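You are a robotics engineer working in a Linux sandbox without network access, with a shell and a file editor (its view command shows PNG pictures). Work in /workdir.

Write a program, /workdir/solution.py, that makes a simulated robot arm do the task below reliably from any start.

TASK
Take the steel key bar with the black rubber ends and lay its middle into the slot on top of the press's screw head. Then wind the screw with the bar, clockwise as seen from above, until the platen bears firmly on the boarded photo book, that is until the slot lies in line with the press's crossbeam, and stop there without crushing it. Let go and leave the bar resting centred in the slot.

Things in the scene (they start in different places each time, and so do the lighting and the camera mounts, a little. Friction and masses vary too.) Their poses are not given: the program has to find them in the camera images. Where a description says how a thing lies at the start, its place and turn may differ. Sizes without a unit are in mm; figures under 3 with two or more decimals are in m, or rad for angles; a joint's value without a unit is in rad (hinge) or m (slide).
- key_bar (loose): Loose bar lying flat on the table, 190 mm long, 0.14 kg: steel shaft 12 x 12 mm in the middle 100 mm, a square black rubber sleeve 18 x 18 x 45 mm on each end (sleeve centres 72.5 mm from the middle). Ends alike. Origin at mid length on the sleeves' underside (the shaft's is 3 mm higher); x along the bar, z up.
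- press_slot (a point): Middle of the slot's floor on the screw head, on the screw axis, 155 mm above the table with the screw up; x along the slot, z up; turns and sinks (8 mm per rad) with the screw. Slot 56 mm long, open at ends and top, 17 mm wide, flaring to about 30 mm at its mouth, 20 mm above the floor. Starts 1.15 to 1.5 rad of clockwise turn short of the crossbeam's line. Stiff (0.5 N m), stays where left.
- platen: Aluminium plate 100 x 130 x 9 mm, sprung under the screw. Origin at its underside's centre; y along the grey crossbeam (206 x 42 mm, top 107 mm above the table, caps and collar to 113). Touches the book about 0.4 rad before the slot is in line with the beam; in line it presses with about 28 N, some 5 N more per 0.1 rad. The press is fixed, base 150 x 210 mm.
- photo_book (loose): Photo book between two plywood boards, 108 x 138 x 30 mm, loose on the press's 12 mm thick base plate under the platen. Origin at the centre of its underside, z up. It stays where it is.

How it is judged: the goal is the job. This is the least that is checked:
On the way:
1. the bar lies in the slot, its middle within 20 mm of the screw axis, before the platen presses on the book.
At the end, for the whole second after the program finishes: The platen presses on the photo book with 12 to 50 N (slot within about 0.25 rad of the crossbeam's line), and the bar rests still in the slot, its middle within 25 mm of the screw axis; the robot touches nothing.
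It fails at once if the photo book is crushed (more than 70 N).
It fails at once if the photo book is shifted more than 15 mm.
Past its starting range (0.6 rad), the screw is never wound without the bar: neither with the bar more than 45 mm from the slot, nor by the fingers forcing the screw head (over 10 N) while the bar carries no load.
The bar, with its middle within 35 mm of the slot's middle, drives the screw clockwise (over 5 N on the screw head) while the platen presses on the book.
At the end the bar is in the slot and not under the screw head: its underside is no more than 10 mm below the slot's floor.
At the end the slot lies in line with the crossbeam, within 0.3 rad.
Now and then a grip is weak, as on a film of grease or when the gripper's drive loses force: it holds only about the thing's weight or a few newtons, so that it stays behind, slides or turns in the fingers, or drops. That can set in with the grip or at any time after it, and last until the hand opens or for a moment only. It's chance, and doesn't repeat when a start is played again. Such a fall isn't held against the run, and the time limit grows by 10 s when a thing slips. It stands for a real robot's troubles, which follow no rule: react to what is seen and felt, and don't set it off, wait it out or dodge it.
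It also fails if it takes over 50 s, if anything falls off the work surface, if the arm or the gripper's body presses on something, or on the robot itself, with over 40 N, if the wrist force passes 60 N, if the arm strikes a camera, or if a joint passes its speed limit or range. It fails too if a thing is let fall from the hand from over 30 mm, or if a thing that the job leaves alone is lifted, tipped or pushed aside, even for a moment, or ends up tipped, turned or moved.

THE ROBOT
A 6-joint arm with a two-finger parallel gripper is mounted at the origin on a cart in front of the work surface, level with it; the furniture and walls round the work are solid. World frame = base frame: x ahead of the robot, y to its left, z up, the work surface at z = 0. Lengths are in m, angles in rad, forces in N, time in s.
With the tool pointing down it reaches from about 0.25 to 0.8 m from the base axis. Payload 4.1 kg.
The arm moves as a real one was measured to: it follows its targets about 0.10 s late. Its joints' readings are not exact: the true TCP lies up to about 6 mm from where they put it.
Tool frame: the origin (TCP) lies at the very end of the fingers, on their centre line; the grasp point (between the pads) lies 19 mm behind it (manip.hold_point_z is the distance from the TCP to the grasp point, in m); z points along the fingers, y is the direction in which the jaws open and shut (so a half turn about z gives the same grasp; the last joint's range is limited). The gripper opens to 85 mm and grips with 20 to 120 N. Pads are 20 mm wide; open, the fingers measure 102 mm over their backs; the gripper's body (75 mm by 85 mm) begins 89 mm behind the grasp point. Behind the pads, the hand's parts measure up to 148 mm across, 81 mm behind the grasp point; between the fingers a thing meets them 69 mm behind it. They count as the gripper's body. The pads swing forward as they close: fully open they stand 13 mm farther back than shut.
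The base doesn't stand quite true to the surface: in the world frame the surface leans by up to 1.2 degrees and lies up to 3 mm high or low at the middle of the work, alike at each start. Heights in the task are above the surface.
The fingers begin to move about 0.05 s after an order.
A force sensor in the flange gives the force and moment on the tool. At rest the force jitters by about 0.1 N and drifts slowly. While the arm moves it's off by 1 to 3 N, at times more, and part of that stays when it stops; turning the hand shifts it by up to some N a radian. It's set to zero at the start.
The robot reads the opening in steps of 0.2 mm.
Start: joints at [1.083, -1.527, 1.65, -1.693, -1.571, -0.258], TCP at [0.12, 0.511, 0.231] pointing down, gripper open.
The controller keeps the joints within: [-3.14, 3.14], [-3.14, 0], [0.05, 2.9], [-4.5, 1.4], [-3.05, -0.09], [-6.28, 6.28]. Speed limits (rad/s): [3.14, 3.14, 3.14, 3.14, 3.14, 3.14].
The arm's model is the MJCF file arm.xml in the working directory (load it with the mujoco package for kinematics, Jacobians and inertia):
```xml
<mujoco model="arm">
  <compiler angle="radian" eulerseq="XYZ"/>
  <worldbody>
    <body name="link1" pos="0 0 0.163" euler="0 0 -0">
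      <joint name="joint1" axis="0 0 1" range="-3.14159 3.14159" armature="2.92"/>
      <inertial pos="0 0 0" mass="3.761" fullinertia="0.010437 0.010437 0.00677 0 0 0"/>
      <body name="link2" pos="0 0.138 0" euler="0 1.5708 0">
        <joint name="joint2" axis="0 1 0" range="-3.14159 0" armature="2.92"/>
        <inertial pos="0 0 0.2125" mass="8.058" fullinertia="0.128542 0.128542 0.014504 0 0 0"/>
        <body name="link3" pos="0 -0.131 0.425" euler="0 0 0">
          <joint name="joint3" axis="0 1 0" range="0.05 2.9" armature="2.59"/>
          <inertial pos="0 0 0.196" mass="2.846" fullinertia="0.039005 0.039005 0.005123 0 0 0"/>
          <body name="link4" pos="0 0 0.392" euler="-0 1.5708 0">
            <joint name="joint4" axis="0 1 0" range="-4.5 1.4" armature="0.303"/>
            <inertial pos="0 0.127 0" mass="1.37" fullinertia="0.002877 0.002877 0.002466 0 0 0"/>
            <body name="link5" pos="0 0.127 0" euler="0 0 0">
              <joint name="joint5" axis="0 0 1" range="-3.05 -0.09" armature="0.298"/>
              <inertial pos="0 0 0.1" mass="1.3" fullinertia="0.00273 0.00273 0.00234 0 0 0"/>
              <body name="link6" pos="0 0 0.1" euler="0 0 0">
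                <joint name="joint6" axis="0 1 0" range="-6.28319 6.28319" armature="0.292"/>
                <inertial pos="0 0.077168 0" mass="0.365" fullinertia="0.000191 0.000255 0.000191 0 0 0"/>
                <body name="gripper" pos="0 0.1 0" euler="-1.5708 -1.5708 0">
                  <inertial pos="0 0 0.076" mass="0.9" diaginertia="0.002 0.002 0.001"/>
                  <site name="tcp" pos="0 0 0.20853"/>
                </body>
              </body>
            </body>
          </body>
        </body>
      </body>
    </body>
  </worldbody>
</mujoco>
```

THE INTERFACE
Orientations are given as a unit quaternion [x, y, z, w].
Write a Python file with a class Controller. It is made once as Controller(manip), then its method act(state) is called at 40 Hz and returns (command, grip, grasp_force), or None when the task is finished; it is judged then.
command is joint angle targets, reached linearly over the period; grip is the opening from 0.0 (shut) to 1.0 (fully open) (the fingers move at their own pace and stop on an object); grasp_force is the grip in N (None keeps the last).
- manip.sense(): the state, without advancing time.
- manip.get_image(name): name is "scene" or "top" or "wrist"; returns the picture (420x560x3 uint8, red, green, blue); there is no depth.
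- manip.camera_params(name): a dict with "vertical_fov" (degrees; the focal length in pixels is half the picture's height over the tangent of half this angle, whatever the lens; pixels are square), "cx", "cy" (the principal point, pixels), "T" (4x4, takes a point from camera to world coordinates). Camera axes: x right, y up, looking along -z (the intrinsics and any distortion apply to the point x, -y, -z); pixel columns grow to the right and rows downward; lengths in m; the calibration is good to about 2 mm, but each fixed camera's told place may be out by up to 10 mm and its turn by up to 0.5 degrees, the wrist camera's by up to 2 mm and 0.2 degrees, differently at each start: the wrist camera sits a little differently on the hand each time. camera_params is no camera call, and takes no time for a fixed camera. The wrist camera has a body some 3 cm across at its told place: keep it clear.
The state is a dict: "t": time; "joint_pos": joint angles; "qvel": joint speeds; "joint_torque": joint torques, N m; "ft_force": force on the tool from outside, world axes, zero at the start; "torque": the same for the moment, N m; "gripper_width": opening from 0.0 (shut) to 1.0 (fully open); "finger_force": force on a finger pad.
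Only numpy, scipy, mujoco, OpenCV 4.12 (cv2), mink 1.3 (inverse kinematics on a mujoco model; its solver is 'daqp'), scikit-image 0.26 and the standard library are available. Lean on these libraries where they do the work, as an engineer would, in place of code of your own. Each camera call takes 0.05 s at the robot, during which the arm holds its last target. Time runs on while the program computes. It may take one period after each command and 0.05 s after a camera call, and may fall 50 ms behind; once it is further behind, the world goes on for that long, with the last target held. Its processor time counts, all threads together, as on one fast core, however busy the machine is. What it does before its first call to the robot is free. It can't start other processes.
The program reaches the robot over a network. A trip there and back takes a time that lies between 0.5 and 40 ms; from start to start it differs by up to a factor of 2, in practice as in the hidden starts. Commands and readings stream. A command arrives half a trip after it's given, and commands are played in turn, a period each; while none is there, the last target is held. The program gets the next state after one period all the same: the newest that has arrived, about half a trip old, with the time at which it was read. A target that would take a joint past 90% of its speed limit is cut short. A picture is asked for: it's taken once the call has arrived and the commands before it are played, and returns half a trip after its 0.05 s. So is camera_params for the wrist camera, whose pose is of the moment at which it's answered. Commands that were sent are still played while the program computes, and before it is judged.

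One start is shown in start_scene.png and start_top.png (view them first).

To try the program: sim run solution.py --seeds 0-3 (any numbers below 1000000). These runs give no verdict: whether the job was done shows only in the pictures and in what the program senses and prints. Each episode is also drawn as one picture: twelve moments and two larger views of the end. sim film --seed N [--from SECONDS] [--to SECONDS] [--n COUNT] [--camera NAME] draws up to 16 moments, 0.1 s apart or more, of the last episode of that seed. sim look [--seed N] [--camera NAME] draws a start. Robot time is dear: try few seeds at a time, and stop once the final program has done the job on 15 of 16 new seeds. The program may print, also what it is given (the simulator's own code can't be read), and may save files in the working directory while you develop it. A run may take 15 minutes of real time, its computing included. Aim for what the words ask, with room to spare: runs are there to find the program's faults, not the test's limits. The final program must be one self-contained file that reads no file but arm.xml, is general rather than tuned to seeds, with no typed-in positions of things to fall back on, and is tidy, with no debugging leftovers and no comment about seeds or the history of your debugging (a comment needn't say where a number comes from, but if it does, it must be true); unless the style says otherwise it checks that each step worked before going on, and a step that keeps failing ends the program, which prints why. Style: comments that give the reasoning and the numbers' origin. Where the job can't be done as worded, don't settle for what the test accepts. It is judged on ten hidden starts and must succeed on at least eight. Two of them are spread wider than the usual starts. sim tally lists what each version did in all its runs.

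View /workdir/start_scene.png

View /workdir/start_top.png

```bash
cd /workdir; ls -la; sim --help; nproc; python -V
```

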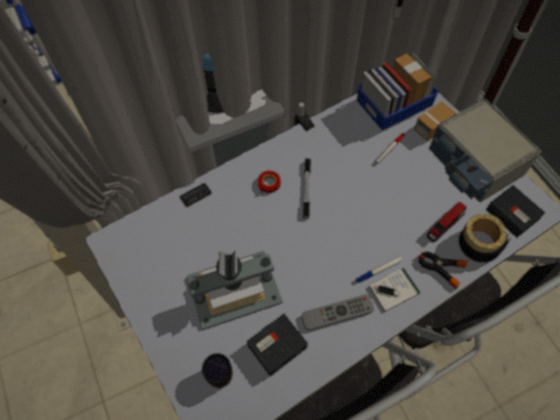

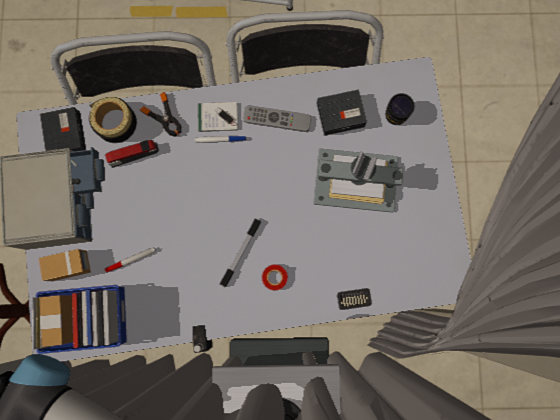

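```text
total 632
drwxr-xr-x  3 agent agent   4096 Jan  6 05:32 .
drwxr-xr-x 23 root  root    4096 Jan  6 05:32 ..
-rw-r--r--  1 agent agent   1909 Jan  1  1970 arm.xml
drwxr-xr-x  2 agent agent   4096 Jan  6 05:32 pics
-rw-r--r--  1 agent agent 339787 Jan  1  1970 start_scene.png
-rw-r--r--  1 agent agent 288912 Jan  1  1970 start_top.png
usage: sim [-h] {run,look,film,tally} ...

positional arguments:
  {run,look,film,tally}

options:
  -h, --help            show this help message and exit
4
Python 3.13.15
```

```bash
cd /workdir; for c in run look film tally; do sim $c --help; done; ls pics; sim tally; sim look --seed 1 --camera wrist; sim look --seed 1
```

```text
usage: sim run [-h] [--seeds SEEDS] [--film] program

positional arguments:
  program

options:
  -h, --help     show this help message and exit
  --seeds SEEDS
  --film
usage: sim look [-h] [--seed SEED] [--camera CAMERA]

options:
  -h, --help       show this help message and exit
  --seed SEED
  --camera CAMERA
usage: sim film [-h] [--seed SEED] [--from START] [--to STOP] [--n N]
                [--camera CAMERA]

options:
  -h, --help       show this help message and exit
  --seed SEED
  --from START
  --to STOP
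  --n N
  --camera CAMERA
usage: sim tally [-h] [program]

positional arguments:
  program

options:
  -h, --help  show this help message and exit
no runs yet
picture: /workdir/pics/look_1.png
picture: /workdir/pics/look_2.png
```

View /workdir/pics/look_1.png

View /workdir/pics/look_2.png

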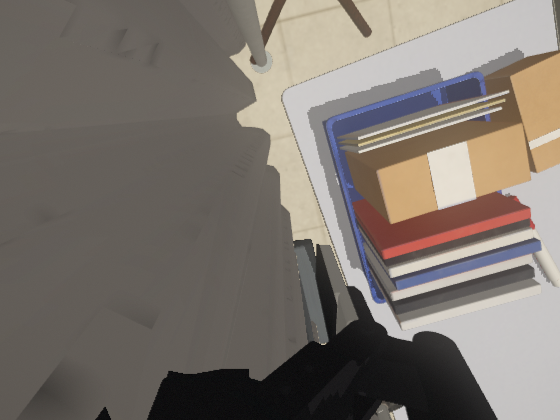

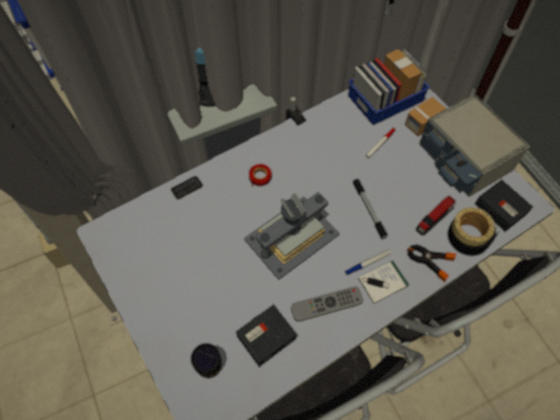

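```bash
cd /workdir; mkdir -p data; cat > probe.py <<'E'
import numpy as np, pickle, time, os, cv2
class Controller:
    def __init__(s, manip):
        s.m=manip
    def act(s, st):
        d={'st':st,'hz':s.m.hold_point_z}
        for n in ('scene','top','wrist'):
            d[n]=(s.m.get_image(n), s.m.camera_params(n))
        k=len([f for f in os.listdir('data') if f.startswith('p_')])
        pickle.dump(d,open(f'data/p_{k}_{os.getpid()}.pkl','wb'))
        np.set_printoptions(precision=4,suppress=True)
        print(k,st, s.m.hold_point_z,[a for a in dir(s.m) if a[0]!='_'])
        for n in ('scene','top','wrist'): print(n,d[n][1])
        return None
E
sim run probe.py --seeds 0-1; ls data pics
```

```text
seed 0: ran (1.47 s)
  peaks (forces smoothed over 0.04 s; joint_speed as a share of its limit): {'wrist_N': 0.02, 'joint_speed': 0.0}
  printed:
    1 {'t': 0.0, 'joint_pos': array([ 1.0829, -1.5271,  1.6496, -1.6932, -1.5708, -0.2582]), 'qvel': array([ 0.0006, -0.0003, -0.0025, -0.0009, -0.0017, -0.0001]), 'joint_torque': array([ -0.3361, -25.5326, -22.9084,  -2.5019,  -0.0215,   0.0018]), 'ft_force': array([0., 0., 0.]), 'torque': array([-0.0001, -0.0008,  0.0005]), 'finger_force': 0.0, 'gripper_width': 1.0008196721311475} 0.0188 ['IKError', 'camera_params', 'get_image', 'hold_point_z', 'sense']
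    scene {'vertical_fov': 42.927101018665745, 'cx': 278.99666243542293, 'cy': 204.29100819922886, 'T': array([[ 0.4327, -0.7594,  0.4859,  1.1498],
           [ 0.9015,  0.3659, -0.2311, -0.3531],
           [-0.0023,  0.5381,  0.8429,  1.265 ],
           [ 0.    ,  0.    ,  0.    ,  1.    ]])}
    top {'vertical_fov': 42.039235847289206, 'cx': 288.84382377809146, 'cy': 207.51530527544227, 'T': array([[-0.0003,  0.9911, -0.1333,  0.3518],
           [-0.9999, -0.0019, -0.0121, -0.0324],
           [-0.0123,  0.1333,  0.991 ,  1.4208],
           [ 0.    ,  0.    ,  0.    ,  1.    ]])}
    wrist {'vertical_fov': 61.51381489531596, 'cx': 280.6094074287235, 'cy': 205.31940232933405, 'T': array([[ 0.9738,  0.2198,  0.058 ,  0.159 ],
           [-0.2273,  0.9427,  0.2441,  0.5787],
           [-0.001 , -0.2509,  0.968 ,  0.4194],
           [ 0.    ,  0.    ,  0.    ,  1.    ]])}
seed 1: ran (1.47 s)
  peaks (forces smoothed over 0.04 s; joint_speed as a share of its limit): {'wrist_N': 0.02, 'joint_speed': 0.0}
  printed:
    0 {'t': 0.0, 'joint_pos': array([ 1.0829, -1.5271,  1.6496, -1.6932, -1.5708, -0.2581]), 'qvel': array([-0.0007,  0.0006, -0.0022, -0.0001,  0.002 ,  0.0016]), 'joint_torque': array([ -0.3351, -25.5387, -22.9061,  -2.5012,  -0.0163,   0.0043]), 'ft_force': array([0., 0., 0.]), 'torque': array([0.0091, 0.0061, 0.0034]), 'finger_force': 0.0, 'gripper_width': 1.0008196721311475} 0.0188 ['IKError', 'camera_params', 'get_image', 'hold_point_z', 'sense']
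    scene {'vertical_fov': 42.927101018665745, 'cx': 278.99666243542293, 'cy': 204.29100819922886, 'T': array([[ 0.4326, -0.7736,  0.4631,  1.1677],
           [ 0.9015,  0.3646, -0.2332, -0.3336],
           [ 0.0116,  0.5184,  0.8551,  1.2639],
           [ 0.    ,  0.    ,  0.    ,  1.    ]])}
    top {'vertical_fov': 42.039235847289206, 'cx': 288.84382377809146, 'cy': 207.51530527544227, 'T': array([[-0.0191,  0.9938, -0.1093,  0.3465],
           [-0.9997, -0.0203, -0.01  , -0.0414],
           [-0.0121,  0.1091,  0.994 ,  1.4131],
           [ 0.    ,  0.    ,  0.    ,  1.    ]])}
    wrist {'vertical_fov': 61.51381489531596, 'cx': 280.6094074287235, 'cy': 205.31940232933405, 'T': array([[ 0.9738,  0.2198,  0.058 ,  0.159 ],
           [-0.2273,  0.9427,  0.2441,  0.5787],
           [-0.001 , -0.2509,  0.968 ,  0.4194],
           [ 0.    ,  0.    ,  0.    ,  1.    ]])}
2 run
data:
p_0_938.pkl
p_1_937.pkl

pics:
look_1.png
look_2.png
```

```bash
cd /workdir; for s in 2 3 4 5 6 7 8 9 10 11 12 13; do sim look --seed $s --camera top; done; ls pics; cat > mont.py <<'E'
import sys,cv2,numpy as np
out=sys.argv[1]; nc=int(sys.argv[2]); ims=[cv2.imread(f) for f in sys.argv[3:]]
while len(ims)%nc: ims.append(np.zeros_like(ims[0]))
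cv2.imwrite(out,np.vstack([np.hstack(ims[i:i+nc]) for i in range(0,len(ims),nc)]))
E
python mont.py m.png 3 $(for i in $(seq 3 14); do echo pics/look_$i.png; done)
python - <<'E'
import mujoco,pickle,numpy as np,glob
np.set_printoptions(precision=4,suppress=True)
m=mujoco.MjModel.from_xml_path('arm.xml');d=mujoco.MjData(m)
p=pickle.load(open(glob.glob('data/p_0*')[0],'rb'))
d.qpos[:]=p['st']['joint_pos'];mujoco.mj_forward(m,d)
T=np.eye(4);T[:3,:3]=d.site_xmat[0].reshape(3,3);T[:3,3]=d.site_xpos[0]
print(T);print(np.linalg.inv(T)@p['wrist'][1]['T'])
E
```

View /workdir/m.png

```text
picture: /workdir/pics/look_3.png
picture: /workdir/pics/look_4.png
picture: /workdir/pics/look_5.png
picture: /workdir/pics/look_6.png
picture: /workdir/pics/look_7.png
picture: /workdir/pics/look_8.png
picture: /workdir/pics/look_9.png
picture: /workdir/pics/look_10.png
picture: /workdir/pics/look_11.png
picture: /workdir/pics/look_12.png
picture: /workdir/pics/look_13.png
picture: /workdir/pics/look_14.png
look_1.png
look_10.png
look_11.png
look_12.png
look_13.png
look_14.png
look_2.png
look_3.png
look_4.png
look_5.png
look_6.png
look_7.png
look_8.png
look_9.png
[[ 0.2278  0.9737 -0.0001  0.1196]
 [ 0.9737 -0.2278 -0.0001  0.5112]
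 [-0.0001 -0.     -1.      0.2311]
 [ 0.      0.      0.      1.    ]]
[[ 0.0005  0.968   0.2508  0.0747]
 [ 1.     -0.0007  0.0009  0.023 ]
 [ 0.001   0.2508 -0.968  -0.1883]
 [ 0.      0.      0.      1.    ]]
```

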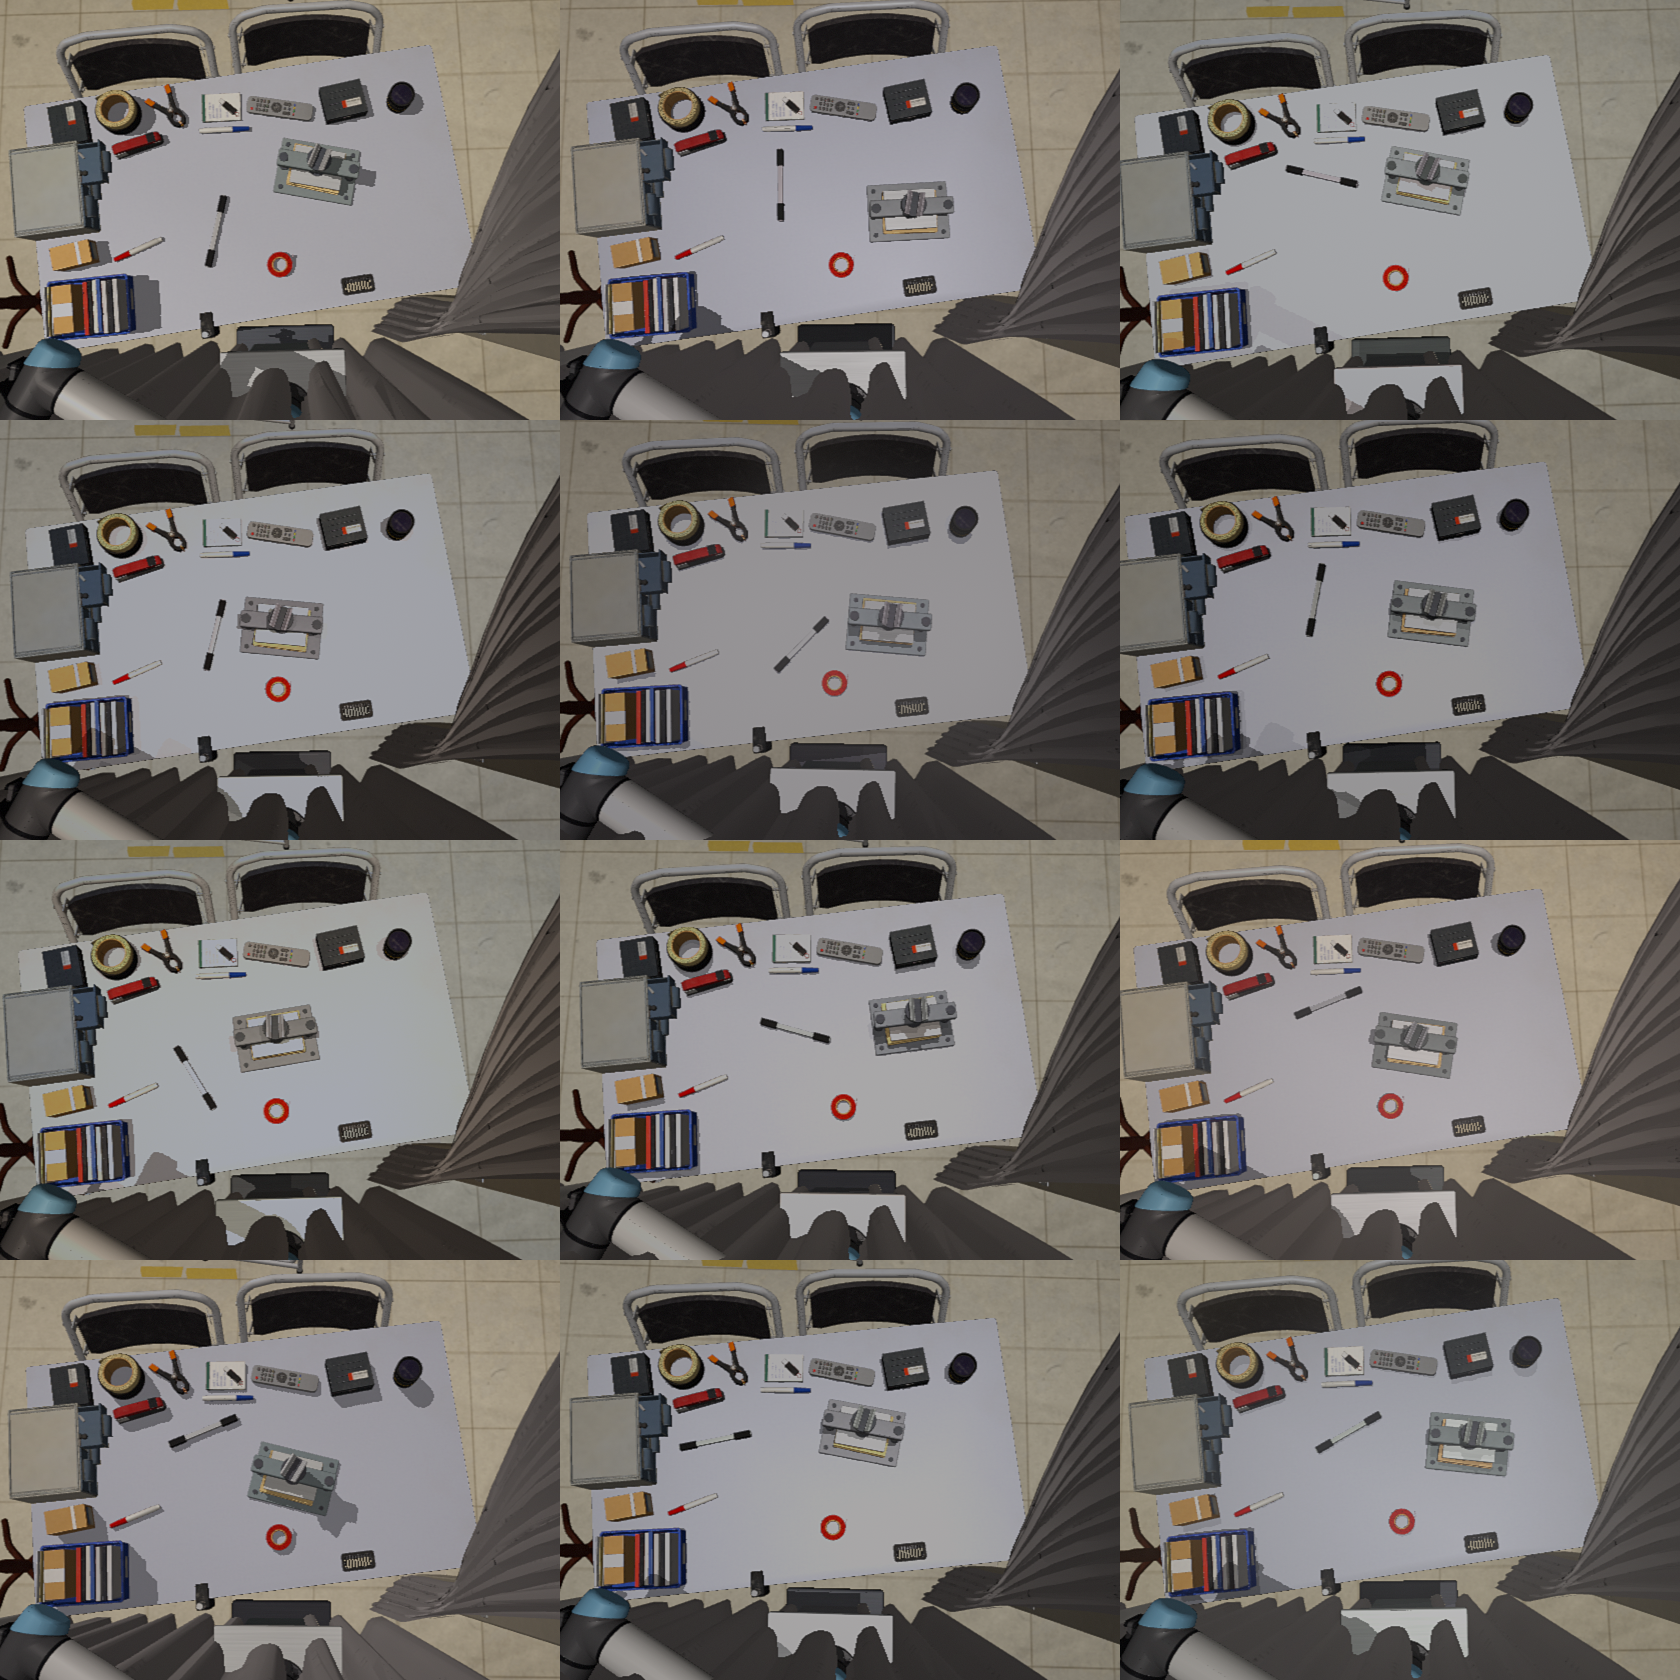

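```bash
cd /workdir; python - <<'E'
import cv2,numpy as np
c={3:(318,170),4:(350,210),5:(305,180),6:(280,207),7:(328,205),8:(312,192),9:(276,198),10:(353,182),11:(293,205),12:(293,218),13:(303,172),14:(348,183)}
ims=[]
for i,(x,y) in c.items():
    im=cv2.imread(f'pics/look_{i}.png')[y-55:y+55,x-65:x+65]
    ims.append(cv2.resize(im,None,fx=3.5,fy=3.5,interpolation=cv2.INTER_CUBIC))
cv2.imwrite('m.png',np.vstack([np.hstack(ims[i:i+4]) for i in range(0,12,4)]))
E
```

View /workdir/m.png

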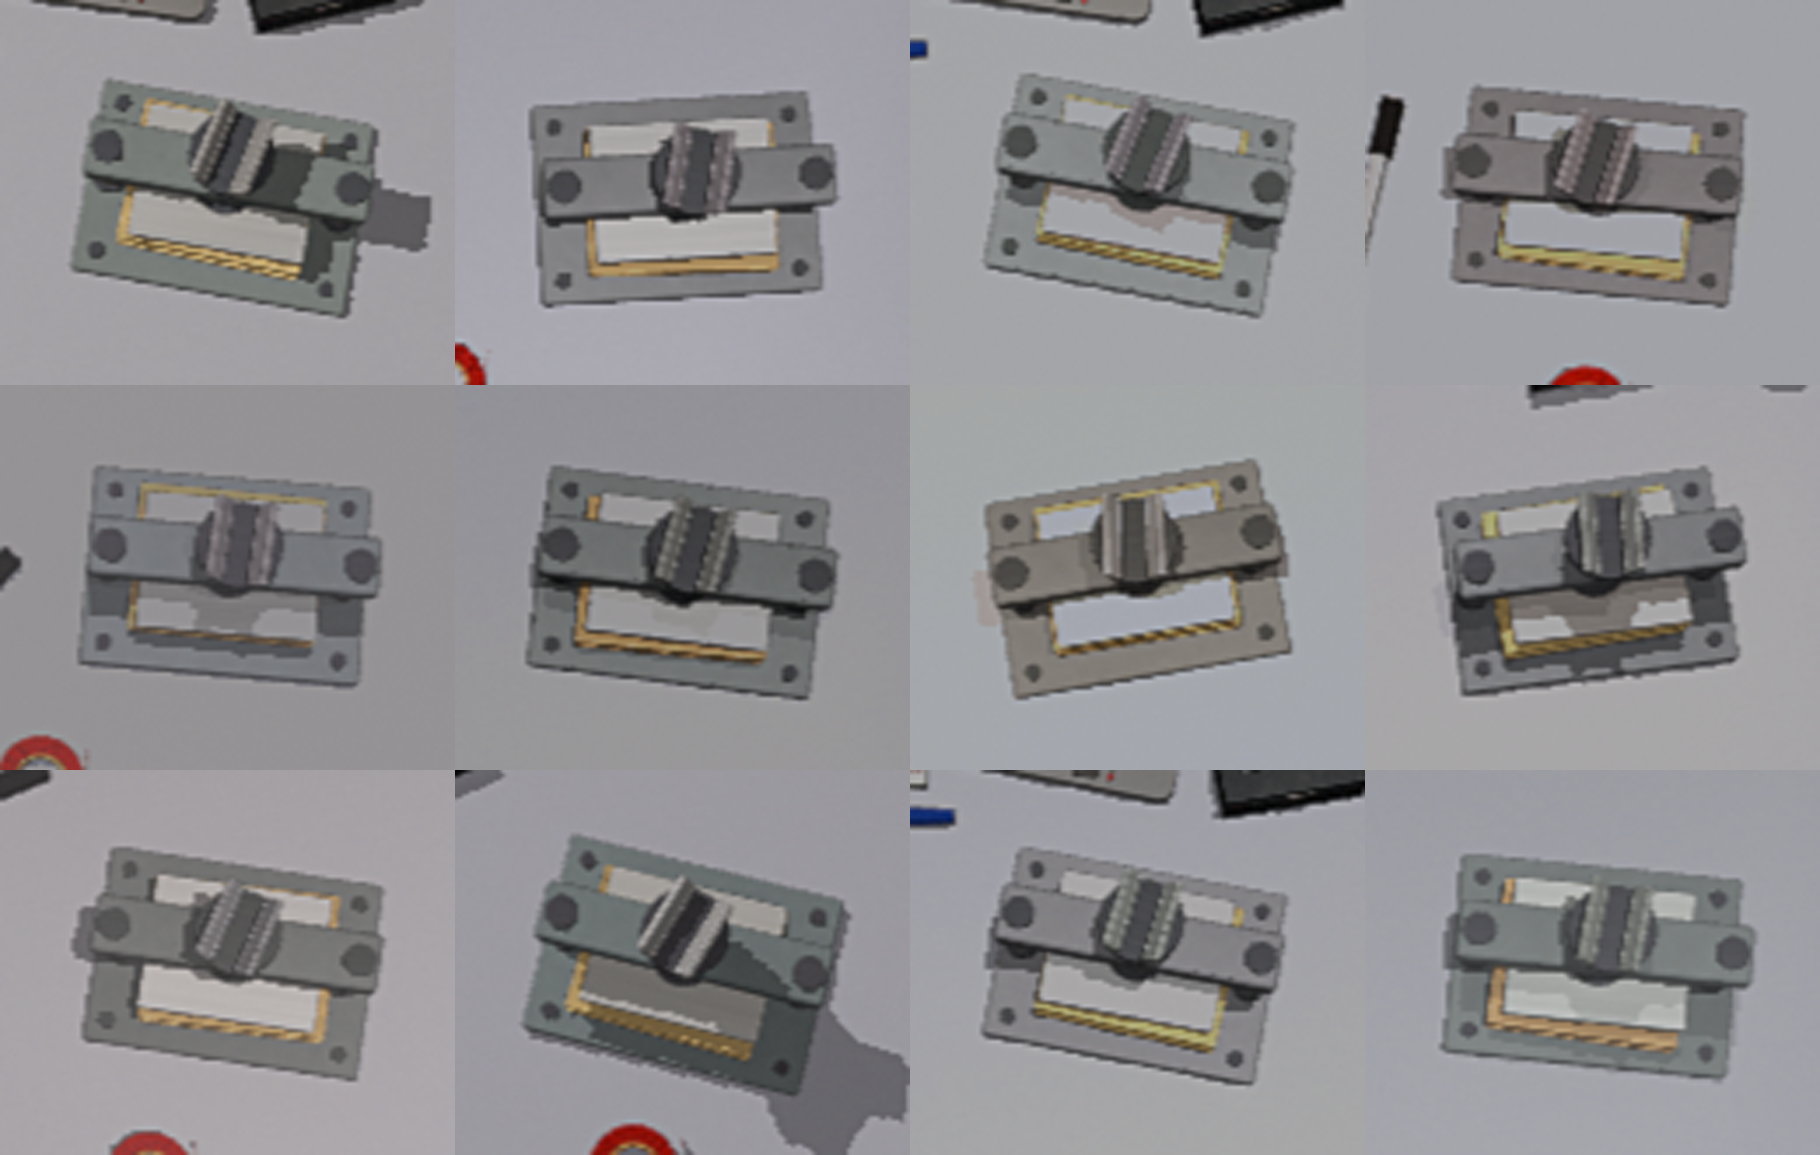

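```bash
cd /workdir; cat > base.py <<'E'
import numpy as np, cv2, mujoco
from scipy.spatial.transform import Rotation
cv2.setNumThreads(1)
DT=0.025
class View:
    def __init__(s,img,par):
        s.img=img; s.T=np.array(par['T'],float)
        s.f=img.shape[0]/2/np.tan(np.radians(par['vertical_fov'])/2); s.c=np.array([par['cx'],par['cy']])
        s.grey=np.log(cv2.cvtColor(img,cv2.COLOR_RGB2GRAY).astype(np.float32)+8)
    def project(s,P):
        p=(np.asarray(P)-s.T[:3,3])@s.T[:3,:3]
        return s.c+s.f*np.stack([p[...,0],-p[...,1]],-1)/-p[...,2:3]
    def plane(s,z,x0,y0,nx,ny,res,img=None,yaw=0):
        c,n=np.cos(yaw),np.sin(yaw)
        cor=np.float32([[0,0],[nx,0],[nx,ny],[0,ny]])
        P=np.c_[x0+res*(c*cor[:,0]-n*cor[:,1]),y0+res*(n*cor[:,0]+c*cor[:,1]),[z]*4]
        H=cv2.getPerspectiveTransform(cor,s.project(P).astype(np.float32))
        return cv2.warpPerspective(s.grey if img is None else img,H,(nx,ny),flags=cv2.INTER_LINEAR|cv2.WARP_INVERSE_MAP,borderMode=cv2.BORDER_REPLICATE)
def grid(half,res,a):
    n=int(half/res); g=np.arange(-n,n+1)*res; X,Y=np.meshgrid(g,g)
    return X*np.cos(a)+Y*np.sin(a), -X*np.sin(a)+Y*np.cos(a)
def bar_t(u,v):
    u,v=abs(u),abs(v)
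    return np.where((u>.05)&(u<.095)&(v<.009),0.,1.),(u<.11)&(v<.022)
def press_t(u,v):
    u,v=abs(u),abs(v)
    t=np.ones_like(u); t[(u<.105)&(v<.072)]=.7; t[(u<.062)&(v<.048)]=1.; t[(u<.103)&(v<.021)]=.7
    t[np.hypot(u-.085,v)<.012]=.2; t[np.hypot(u,v)<.03]=.4
    return t,(u<.125)&(v<.095)
def search(view,tf,z,half,res,n):
    x0,y0=0.1,-0.65
    im=view.plane(z,x0,y0,int(.85/res),int(1.3/res),res)
    best=[]
    for a in np.arange(n)*np.pi/n:
        t,m=tf(*grid(half,res,a)); m=m.astype(np.float32); t=(t-t[m>0].mean()).astype(np.float32)*m
        num=cv2.matchTemplate(im,t,cv2.TM_CCORR); s1=cv2.matchTemplate(im,m,cv2.TM_CCORR); s2=cv2.matchTemplate(im*im,m,cv2.TM_CCORR)
        sc=num/np.sqrt((np.maximum(s2-s1*s1/m.sum(),0)+m.sum()*.05**2)*(t*t).sum())
        _,v,_,(i,j)=cv2.minMaxLoc(sc); k=t.shape[0]//2
        best.append((v,x0+(i+k)*res,y0+(j+k)*res,a))
    return sorted(best)[::-1]
class Arm:
    def __init__(s):
        s.m=mujoco.MjModel.from_xml_path('arm.xml'); s.d=mujoco.MjData(s.m)
    def fk(s,q):
        s.d.qpos[:]=q; mujoco.mj_kinematics(s.m,s.d); return s.d.site_xpos[0].copy(), s.d.site_xmat[0].reshape(3,3).copy()
    def ik(s,p,R,q):
        q=q.copy(); J=np.zeros((6,6))
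        for _ in range(30):
            p0,R0=s.fk(q); e=np.r_[p-p0,Rotation.from_matrix(R@R0.T).as_rotvec()]
            if abs(e).max()<1e-6: break
            mujoco.mj_comPos(s.m,s.d); mujoco.mj_jacSite(s.m,s.d,J[:3],J[3:],0); q+=np.linalg.solve(J,e)
        return q
def down(y):
    c,s=np.cos(y),np.sin(y); return np.array([[c,s,0],[s,-c,0],[0,0,-1.]])
E
cat > t1.py <<'E'
from base import *
import pickle,glob,time
p=pickle.load(open(glob.glob('data/p_0*')[0],'rb'))
for i in range(3,15):
    v=View(cv2.imread(f'pics/look_{i}.png')[...,::-1].copy(),p['top'][1])
    t=time.time()
    b=search(v,bar_t,.018,.115,.004,48); r=search(v,press_t,.11,.16,.005,36)
    oth=lambda b:next((round(x[0],2) for x in b if np.hypot(x[1]-b[0][1],x[2]-b[0][2])>.04),0)
    print(i,np.round(b[0],3),oth(b),np.round(r[0],3),oth(r),v.project([r[0][1],r[0][2],.11]).round(),round(time.time()-t,2))
E
python t1.py
```

```text
3 [0.804 0.444 0.162 2.945] 0.61 [ 0.511  0.59  -0.1    1.309] 0.46 [318. 166.] 0.1
4 [0.929 0.564 0.15  0.   ] 0.63 [ 0.654  0.485 -0.175  1.571] 0.44 [350. 208.] 0.1
5 [0.893 0.588 0.198 1.309] 0.61 [ 0.562  0.565 -0.075  1.484] 0.44 [308. 176.] 0.1
6 [0.848 0.488 0.162 2.88 ] 0.64 [ 0.607  0.5   -0.01   1.396] 0.43 [281. 203.] 0.1
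7 [0.923 0.46  0.094 2.356] 0.61 [ 0.598  0.505 -0.125  1.396] 0.44 [329. 200.] 0.1
8 [0.897 0.58  0.214 2.945] 0.63 [ 0.608  0.535 -0.085  1.396] 0.43 [312. 188.] 0.11
9 [0.879 0.428 0.214 0.524] 0.61 [0.591 0.525 0.005 1.745] 0.44 [275. 193.] 0.1
10 [0.82  0.548 0.114 1.309] 0.63 [ 0.595  0.55  -0.185  1.658] 0.43 [353. 181.] 0.1
11 [0.83  0.624 0.178 1.963] 0.61 [ 0.634  0.505 -0.04   1.484] 0.42 [294. 201.] 0.11
12 [0.857 0.6   0.194 1.963] 0.57 [ 0.573  0.465 -0.04   1.309] 0.44 [294. 218.] 0.11
13 [0.855 0.58  0.318 1.767] 0.61 [ 0.559  0.585 -0.065  1.484] 0.42 [303. 168.] 0.11
14 [0.882 0.596 0.126 2.094] 0.59 [ 0.611  0.555 -0.175  1.396] 0.43 [349. 179.] 0.11
```

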